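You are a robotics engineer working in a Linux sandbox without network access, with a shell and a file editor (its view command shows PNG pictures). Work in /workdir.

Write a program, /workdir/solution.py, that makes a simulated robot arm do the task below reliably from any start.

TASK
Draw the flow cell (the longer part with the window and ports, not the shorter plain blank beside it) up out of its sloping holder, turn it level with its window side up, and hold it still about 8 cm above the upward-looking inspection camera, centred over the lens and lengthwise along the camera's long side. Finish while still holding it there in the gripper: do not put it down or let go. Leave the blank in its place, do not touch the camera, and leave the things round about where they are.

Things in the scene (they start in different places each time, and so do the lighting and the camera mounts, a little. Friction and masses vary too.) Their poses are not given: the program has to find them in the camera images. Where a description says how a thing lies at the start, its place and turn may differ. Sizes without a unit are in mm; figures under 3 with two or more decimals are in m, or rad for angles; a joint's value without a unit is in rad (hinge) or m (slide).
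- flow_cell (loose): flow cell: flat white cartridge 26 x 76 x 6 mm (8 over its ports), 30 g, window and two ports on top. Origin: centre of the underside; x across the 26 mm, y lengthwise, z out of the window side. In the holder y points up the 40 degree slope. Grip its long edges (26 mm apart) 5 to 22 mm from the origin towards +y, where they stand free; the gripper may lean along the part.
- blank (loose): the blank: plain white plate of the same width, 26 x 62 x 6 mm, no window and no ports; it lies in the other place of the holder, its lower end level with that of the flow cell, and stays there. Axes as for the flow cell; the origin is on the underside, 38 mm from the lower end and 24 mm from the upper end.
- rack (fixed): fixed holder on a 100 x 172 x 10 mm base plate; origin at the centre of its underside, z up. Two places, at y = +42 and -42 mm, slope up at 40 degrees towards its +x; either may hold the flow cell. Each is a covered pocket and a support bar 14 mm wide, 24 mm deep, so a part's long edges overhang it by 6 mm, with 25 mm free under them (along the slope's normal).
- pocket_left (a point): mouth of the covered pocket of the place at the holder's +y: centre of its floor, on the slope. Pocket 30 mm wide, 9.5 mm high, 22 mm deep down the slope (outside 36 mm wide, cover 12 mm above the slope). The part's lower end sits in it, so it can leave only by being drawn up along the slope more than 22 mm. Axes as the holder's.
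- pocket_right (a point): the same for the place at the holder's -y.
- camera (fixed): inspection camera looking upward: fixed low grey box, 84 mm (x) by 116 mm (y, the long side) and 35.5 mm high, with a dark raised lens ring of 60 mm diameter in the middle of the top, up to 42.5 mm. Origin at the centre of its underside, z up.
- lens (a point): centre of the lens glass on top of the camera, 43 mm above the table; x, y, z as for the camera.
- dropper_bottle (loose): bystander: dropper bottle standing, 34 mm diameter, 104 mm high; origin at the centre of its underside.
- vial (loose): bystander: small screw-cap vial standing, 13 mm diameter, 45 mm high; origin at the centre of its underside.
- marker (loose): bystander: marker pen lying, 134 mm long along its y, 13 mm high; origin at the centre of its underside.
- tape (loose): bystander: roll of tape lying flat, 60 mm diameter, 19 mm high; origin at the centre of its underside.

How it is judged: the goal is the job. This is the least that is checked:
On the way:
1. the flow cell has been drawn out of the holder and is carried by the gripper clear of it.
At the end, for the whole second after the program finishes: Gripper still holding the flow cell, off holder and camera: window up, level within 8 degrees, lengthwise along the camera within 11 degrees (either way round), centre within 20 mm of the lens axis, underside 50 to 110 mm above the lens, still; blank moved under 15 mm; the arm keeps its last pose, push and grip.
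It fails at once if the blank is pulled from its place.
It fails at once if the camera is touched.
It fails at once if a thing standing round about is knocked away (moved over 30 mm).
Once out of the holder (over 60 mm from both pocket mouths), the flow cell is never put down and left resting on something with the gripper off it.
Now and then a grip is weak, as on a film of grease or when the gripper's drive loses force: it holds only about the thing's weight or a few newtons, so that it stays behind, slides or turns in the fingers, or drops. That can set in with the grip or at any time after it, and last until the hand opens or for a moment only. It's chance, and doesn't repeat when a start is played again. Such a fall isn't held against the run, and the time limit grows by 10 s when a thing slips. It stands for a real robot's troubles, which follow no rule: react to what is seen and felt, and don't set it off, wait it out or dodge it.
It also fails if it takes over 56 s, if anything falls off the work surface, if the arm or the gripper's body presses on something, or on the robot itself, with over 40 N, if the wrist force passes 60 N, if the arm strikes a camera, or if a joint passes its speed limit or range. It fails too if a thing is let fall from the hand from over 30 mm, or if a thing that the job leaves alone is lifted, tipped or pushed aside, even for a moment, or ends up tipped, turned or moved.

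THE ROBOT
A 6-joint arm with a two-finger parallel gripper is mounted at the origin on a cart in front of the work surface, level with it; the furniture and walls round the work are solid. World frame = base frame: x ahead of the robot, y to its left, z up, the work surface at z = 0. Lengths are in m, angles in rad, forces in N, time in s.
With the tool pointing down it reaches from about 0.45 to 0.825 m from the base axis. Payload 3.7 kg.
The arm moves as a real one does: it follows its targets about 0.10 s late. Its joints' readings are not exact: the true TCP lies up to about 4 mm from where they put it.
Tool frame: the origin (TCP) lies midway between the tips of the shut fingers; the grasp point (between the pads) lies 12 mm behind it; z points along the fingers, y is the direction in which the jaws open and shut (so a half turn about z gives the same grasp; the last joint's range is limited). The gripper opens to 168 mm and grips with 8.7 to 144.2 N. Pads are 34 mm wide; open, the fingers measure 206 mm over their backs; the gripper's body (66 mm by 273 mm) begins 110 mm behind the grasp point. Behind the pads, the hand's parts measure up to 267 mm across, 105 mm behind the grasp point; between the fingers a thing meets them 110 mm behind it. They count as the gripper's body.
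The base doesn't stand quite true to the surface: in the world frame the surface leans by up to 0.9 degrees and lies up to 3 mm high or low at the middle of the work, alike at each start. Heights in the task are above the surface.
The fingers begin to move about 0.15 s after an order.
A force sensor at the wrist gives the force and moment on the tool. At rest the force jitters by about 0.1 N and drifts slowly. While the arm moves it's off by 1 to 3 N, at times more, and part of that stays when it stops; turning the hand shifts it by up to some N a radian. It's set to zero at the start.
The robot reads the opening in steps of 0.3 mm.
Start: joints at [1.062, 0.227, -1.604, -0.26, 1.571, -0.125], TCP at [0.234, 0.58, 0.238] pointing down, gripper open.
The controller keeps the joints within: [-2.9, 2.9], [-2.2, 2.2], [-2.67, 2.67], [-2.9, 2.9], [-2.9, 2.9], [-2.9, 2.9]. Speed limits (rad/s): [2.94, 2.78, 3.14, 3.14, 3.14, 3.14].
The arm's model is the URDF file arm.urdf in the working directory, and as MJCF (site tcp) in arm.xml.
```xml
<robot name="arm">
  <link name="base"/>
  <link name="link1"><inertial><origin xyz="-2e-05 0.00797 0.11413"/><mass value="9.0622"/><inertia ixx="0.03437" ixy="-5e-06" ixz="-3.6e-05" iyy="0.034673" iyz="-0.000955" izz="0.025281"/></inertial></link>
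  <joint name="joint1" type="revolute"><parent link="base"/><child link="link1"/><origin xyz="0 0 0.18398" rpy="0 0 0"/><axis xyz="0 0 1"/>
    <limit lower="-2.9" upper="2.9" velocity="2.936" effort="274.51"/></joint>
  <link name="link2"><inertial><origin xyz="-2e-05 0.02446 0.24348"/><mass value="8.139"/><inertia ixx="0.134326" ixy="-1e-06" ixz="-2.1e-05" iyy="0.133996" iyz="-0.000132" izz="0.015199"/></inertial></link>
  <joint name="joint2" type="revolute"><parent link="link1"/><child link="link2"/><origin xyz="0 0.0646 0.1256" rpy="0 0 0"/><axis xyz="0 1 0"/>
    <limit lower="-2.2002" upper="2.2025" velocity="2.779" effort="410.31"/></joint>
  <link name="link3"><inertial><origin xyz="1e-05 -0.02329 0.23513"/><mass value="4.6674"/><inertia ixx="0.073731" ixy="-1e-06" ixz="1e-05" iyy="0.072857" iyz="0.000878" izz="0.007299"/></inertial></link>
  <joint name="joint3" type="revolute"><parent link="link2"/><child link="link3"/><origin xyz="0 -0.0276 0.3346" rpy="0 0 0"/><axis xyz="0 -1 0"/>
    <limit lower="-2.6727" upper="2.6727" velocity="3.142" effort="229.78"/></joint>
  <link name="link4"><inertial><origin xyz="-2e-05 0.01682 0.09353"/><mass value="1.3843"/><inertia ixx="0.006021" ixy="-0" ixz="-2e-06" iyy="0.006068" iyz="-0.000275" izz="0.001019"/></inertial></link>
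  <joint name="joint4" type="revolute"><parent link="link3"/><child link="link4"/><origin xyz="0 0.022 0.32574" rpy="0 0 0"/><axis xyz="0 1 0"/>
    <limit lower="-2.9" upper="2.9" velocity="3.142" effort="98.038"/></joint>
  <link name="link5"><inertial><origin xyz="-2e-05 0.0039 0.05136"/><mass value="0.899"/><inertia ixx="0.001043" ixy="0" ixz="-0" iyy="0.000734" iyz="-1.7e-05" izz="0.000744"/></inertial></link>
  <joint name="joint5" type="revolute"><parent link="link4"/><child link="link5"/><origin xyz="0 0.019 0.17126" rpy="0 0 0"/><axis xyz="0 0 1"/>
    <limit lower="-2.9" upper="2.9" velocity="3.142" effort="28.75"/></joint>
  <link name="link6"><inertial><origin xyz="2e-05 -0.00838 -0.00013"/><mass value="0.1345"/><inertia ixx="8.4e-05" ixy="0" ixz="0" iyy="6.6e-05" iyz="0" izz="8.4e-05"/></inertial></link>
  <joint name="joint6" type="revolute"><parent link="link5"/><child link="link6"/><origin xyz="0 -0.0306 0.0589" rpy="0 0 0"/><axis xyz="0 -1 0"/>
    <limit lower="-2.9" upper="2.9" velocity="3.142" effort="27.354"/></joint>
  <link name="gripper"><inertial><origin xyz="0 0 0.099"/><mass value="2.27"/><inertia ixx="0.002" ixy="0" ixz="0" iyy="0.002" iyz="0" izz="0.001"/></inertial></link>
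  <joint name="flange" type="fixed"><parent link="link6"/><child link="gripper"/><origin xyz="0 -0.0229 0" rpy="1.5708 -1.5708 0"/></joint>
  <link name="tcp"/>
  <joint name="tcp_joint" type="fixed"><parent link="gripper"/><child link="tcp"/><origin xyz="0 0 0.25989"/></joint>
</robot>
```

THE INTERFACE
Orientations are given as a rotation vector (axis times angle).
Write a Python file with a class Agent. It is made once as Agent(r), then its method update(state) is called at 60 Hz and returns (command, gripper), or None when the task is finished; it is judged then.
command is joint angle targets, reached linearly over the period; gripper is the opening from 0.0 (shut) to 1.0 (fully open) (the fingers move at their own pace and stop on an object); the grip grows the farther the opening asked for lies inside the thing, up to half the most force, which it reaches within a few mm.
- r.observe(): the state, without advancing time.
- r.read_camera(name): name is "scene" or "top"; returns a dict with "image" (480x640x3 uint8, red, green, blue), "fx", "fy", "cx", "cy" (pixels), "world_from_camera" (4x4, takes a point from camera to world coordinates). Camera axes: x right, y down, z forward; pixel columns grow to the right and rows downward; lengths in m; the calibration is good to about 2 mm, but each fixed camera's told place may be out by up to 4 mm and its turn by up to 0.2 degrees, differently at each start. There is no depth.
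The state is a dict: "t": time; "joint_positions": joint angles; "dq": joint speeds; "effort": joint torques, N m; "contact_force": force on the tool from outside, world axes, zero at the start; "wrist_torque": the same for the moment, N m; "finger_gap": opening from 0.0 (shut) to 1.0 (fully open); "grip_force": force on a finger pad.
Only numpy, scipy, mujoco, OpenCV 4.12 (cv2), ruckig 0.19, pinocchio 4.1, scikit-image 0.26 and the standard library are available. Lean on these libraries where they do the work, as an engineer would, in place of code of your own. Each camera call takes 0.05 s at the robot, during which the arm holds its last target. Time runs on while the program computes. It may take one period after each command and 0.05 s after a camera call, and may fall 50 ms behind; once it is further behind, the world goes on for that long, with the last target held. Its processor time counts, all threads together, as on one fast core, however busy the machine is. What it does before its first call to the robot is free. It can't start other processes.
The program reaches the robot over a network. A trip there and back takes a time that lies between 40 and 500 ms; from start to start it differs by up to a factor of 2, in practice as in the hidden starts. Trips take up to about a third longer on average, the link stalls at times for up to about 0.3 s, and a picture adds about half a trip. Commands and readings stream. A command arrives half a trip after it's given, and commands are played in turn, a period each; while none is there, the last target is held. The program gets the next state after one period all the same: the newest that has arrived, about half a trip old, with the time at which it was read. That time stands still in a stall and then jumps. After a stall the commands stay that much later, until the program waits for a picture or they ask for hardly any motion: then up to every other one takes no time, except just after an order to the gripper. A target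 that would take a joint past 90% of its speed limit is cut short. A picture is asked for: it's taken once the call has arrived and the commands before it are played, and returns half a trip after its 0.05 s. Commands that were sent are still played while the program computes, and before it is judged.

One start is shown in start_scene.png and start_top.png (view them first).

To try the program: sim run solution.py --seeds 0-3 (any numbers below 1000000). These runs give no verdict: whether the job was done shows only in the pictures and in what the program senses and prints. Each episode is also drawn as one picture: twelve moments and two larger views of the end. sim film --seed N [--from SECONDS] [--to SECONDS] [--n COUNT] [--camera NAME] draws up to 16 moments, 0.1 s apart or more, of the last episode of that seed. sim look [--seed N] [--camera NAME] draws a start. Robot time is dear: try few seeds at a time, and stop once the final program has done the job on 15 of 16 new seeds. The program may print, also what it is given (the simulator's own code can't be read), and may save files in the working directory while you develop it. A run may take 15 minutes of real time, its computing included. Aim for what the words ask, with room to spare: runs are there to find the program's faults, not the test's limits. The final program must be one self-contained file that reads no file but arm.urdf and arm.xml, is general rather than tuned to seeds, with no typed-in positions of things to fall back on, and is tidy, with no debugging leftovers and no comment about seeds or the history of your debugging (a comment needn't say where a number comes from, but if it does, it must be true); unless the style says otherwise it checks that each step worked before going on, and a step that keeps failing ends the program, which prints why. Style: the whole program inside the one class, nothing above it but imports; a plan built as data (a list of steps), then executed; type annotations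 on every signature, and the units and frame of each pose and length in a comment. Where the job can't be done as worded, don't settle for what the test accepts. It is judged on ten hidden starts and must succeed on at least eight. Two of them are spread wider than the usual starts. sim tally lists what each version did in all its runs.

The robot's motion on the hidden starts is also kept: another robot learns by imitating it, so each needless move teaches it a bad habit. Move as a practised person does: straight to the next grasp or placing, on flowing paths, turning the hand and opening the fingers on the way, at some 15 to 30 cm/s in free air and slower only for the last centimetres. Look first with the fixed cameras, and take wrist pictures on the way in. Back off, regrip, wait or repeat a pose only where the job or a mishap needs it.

View /workdir/start_scene.png

View /workdir/start_top.png

```bash
cd /workdir; ls -la; cat arm.xml; sim --help; sim run --help; sim look --help; sim film --help; nproc
```

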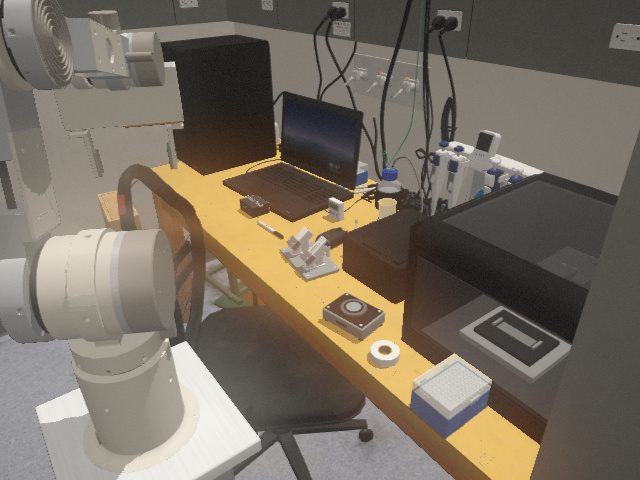

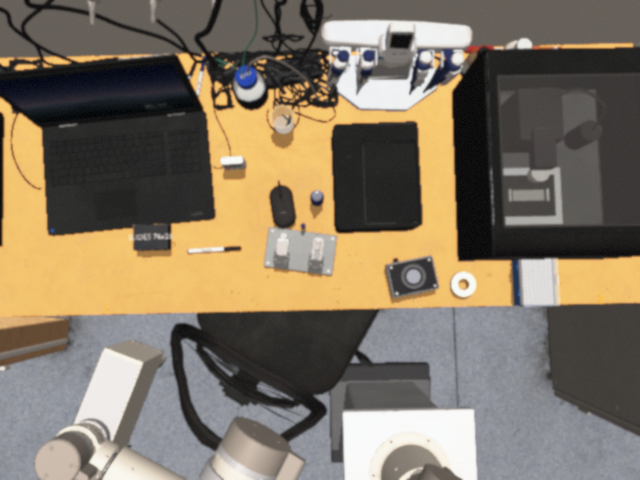

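```text
total 904
drwxr-xr-x  3 agent agent   4096 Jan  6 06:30 .
drwxr-xr-x 23 root  root    4096 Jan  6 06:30 ..
-rw-r--r--  1 agent agent   3055 Jan  1  1970 arm.urdf
-rw-r--r--  1 agent agent   2089 Jan  1  1970 arm.xml
drwxr-xr-x  2 agent agent   4096 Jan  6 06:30 pics
-rw-r--r--  1 agent agent 484235 Jan  1  1970 start_scene.png
-rw-r--r--  1 agent agent 415276 Jan  1  1970 start_top.png
<mujoco model="arm">
  <compiler angle="radian" eulerseq="XYZ"/>
  <worldbody>
    <body name="link1" pos="0 0 0.18398" euler="0 0 0">
      <joint name="joint1" axis="0 0 1" range="-2.9 2.9" armature="11.4"/>
      <inertial pos="-2e-05 0.00797 0.11413" mass="9.0622" fullinertia="0.03437 0.034673 0.025281 -5e-06 -3.6e-05 -0.000955"/>
      <body name="link2" pos="0 0.0646 0.1256" euler="0 0 0">
        <joint name="joint2" axis="0 1 0" range="-2.2002 2.2025" armature="19.7"/>
        <inertial pos="-2e-05 0.02446 0.24348" mass="8.139" fullinertia="0.134326 0.133996 0.015199 -1e-06 -2.1e-05 -0.000132"/>
        <body name="link3" pos="0 -0.0276 0.3346" euler="0 0 0">
          <joint name="joint3" axis="0 -1 0" range="-2.6727 2.6727" armature="4.2"/>
          <inertial pos="1e-05 -0.02329 0.23513" mass="4.6674" fullinertia="0.073731 0.072857 0.007299 -1e-06 1e-05 0.000878"/>
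          <body name="link4" pos="0 0.022 0.32574" euler="0 0 0">
            <joint name="joint4" axis="0 1 0" range="-2.9 2.9" armature="0.714"/>
            <inertial pos="-2e-05 0.01682 0.09353" mass="1.3843" fullinertia="0.006021 0.006068 0.001019 -0 -2e-06 -0.000275"/>
            <body name="link5" pos="0 0.019 0.17126" euler="0 0 0">
              <joint name="joint5" axis="0 0 1" range="-2.9 2.9" armature="0.157"/>
              <inertial pos="-2e-05 0.0039 0.05136" mass="0.899" fullinertia="0.001043 0.000734 0.000744 0 -0 -1.7e-05"/>
              <body name="link6" pos="0 -0.0306 0.0589" euler="0 0 0">
                <joint name="joint6" axis="0 -1 0" range="-2.9 2.9" armature="0.141"/>
                <inertial pos="2e-05 -0.00838 -0.00013" mass="0.1345" fullinertia="8.4e-05 6.6e-05 8.4e-05 0 0 0"/>
                <body name="gripper" pos="0 -0.0229 0" euler="1.5708 -1.5708 0">
                  <inertial pos="0 0 0.099" mass="2.27" diaginertia="0.002 0.002 0.001"/>
                  <site name="tcp" pos="0 0 0.25989"/>
                </body>
              </body>
            </body>
          </body>
        </body>
      </body>
    </body>
  </worldbody>
</mujoco>usage: sim [-h] {run,look,film,tally} ...

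positional arguments:
  {run,look,film,tally}

options:
  -h, --help            show this help message and exit
usage: sim run [-h] [--seeds SEEDS] [--film] program

positional arguments:
  program

options:
  -h, --help     show this help message and exit
  --seeds SEEDS
  --film
usage: sim look [-h] [--seed SEED] [--camera CAMERA]

options:
  -h, --help       show this help message and exit
  --seed SEED
  --camera CAMERA
usage: sim film [-h] [--seed SEED] [--from START] [--to STOP] [--n N]
                [--camera CAMERA]

options:
  -h, --help       show this help message and exit
  --seed SEED
  --from START
  --to STOP
  --n N
  --camera CAMERA
4
```

```bash
cd /workdir; sim look --seed 1; sim look --seed 2 --camera top; ls pics; sim tally
cat > grab.py <<'E'
import numpy as np, pickle, time, os
class Agent:
    def __init__(s,r):
        s.r=r
        d={}
        print(r.observe())
        for n in ("top","scene"):
            d[n]=[r.read_camera(n) for _ in range(2)]
            print(r.observe()['t'])
            print({k:v for k,v in d[n][0].items() if k!='image'})
        os.makedirs('data',exist_ok=True)
        pickle.dump(d,open('data/g%03d.pkl'%len(os.listdir('data')),'wb'))
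    def update(s,st):
        return None
E
sim run grab.py --seeds 0; ls . data pics
```

```text
picture: /workdir/pics/look_1.png
picture: /workdir/pics/look_2.png
look_1.png
look_2.png
no runs yet
seed 0: ran (2.48 s)
  peaks (forces smoothed over 0.04 s; joint_speed as a share of its limit): {'wrist_N': 0.06, 'joint_speed': 0.0}
  printed:
    {'t': 0.0, 'joint_positions': array([ 1.06189854,  0.22722744, -1.60495535, -0.25953165,  1.57079891,
           -0.12510505]), 'dq': array([ 7.36116110e-04, -3.96978851e-04, -1.40124029e-03, -1.53490513e-04,
           -1.27365693e-03, -6.97183104e-05]), 'effort': array([-2.65248676e-02, -4.45360500e+01,  3.37136869e+01, -8.81227596e+00,
            5.67991568e-03,  3.48343648e-03]), 'contact_force': array([0., 0., 0.]), 'wrist_torque': array([-6.55532049e-05, -9.22354536e-04,  5.57941851e-04]), 'grip_force': 0.0, 'finger_gap': 1.0004225687418165}
    0.5333
    {'fx': 560.9949495093718, 'fy': 560.9949495093718, 'cx': 313.2517319937024, 'cy': 235.26825443204237, 'world_from_camera': array([[ 0.00412074, -0.99868338,  0.05113244,  0.50014578],
           [-0.99996903, -0.00445808, -0.00648505,  0.24405024],
           [ 0.00670447, -0.05110413, -0.99867083,  1.3796346 ],
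           [ 0.        ,  0.        ,  0.        ,  1.        ]])}
    1.1083
    {'fx': 486.69075338111446, 'fy': 486.69075338111446, 'cx': 322.3199957078615, 'cy': 241.57922193533554, 'world_from_camera': array([[ 0.80451268, -0.3141382 ,  0.50406005, -0.09252008],
           [-0.59337331, -0.38819587,  0.70513267, -0.68270445],
           [-0.02583508, -0.86638396, -0.49870972,  0.69494521],
           [ 0.        ,  0.        ,  0.        ,  1.        ]])}
1 run
.:
arm.urdf
arm.xml
data
grab.py
pics
start_scene.png
start_top.png

data:
g000.pkl

pics:
look_1.png
look_2.png
```

View /workdir/pics/look_1.png

View /workdir/pics/look_2.png

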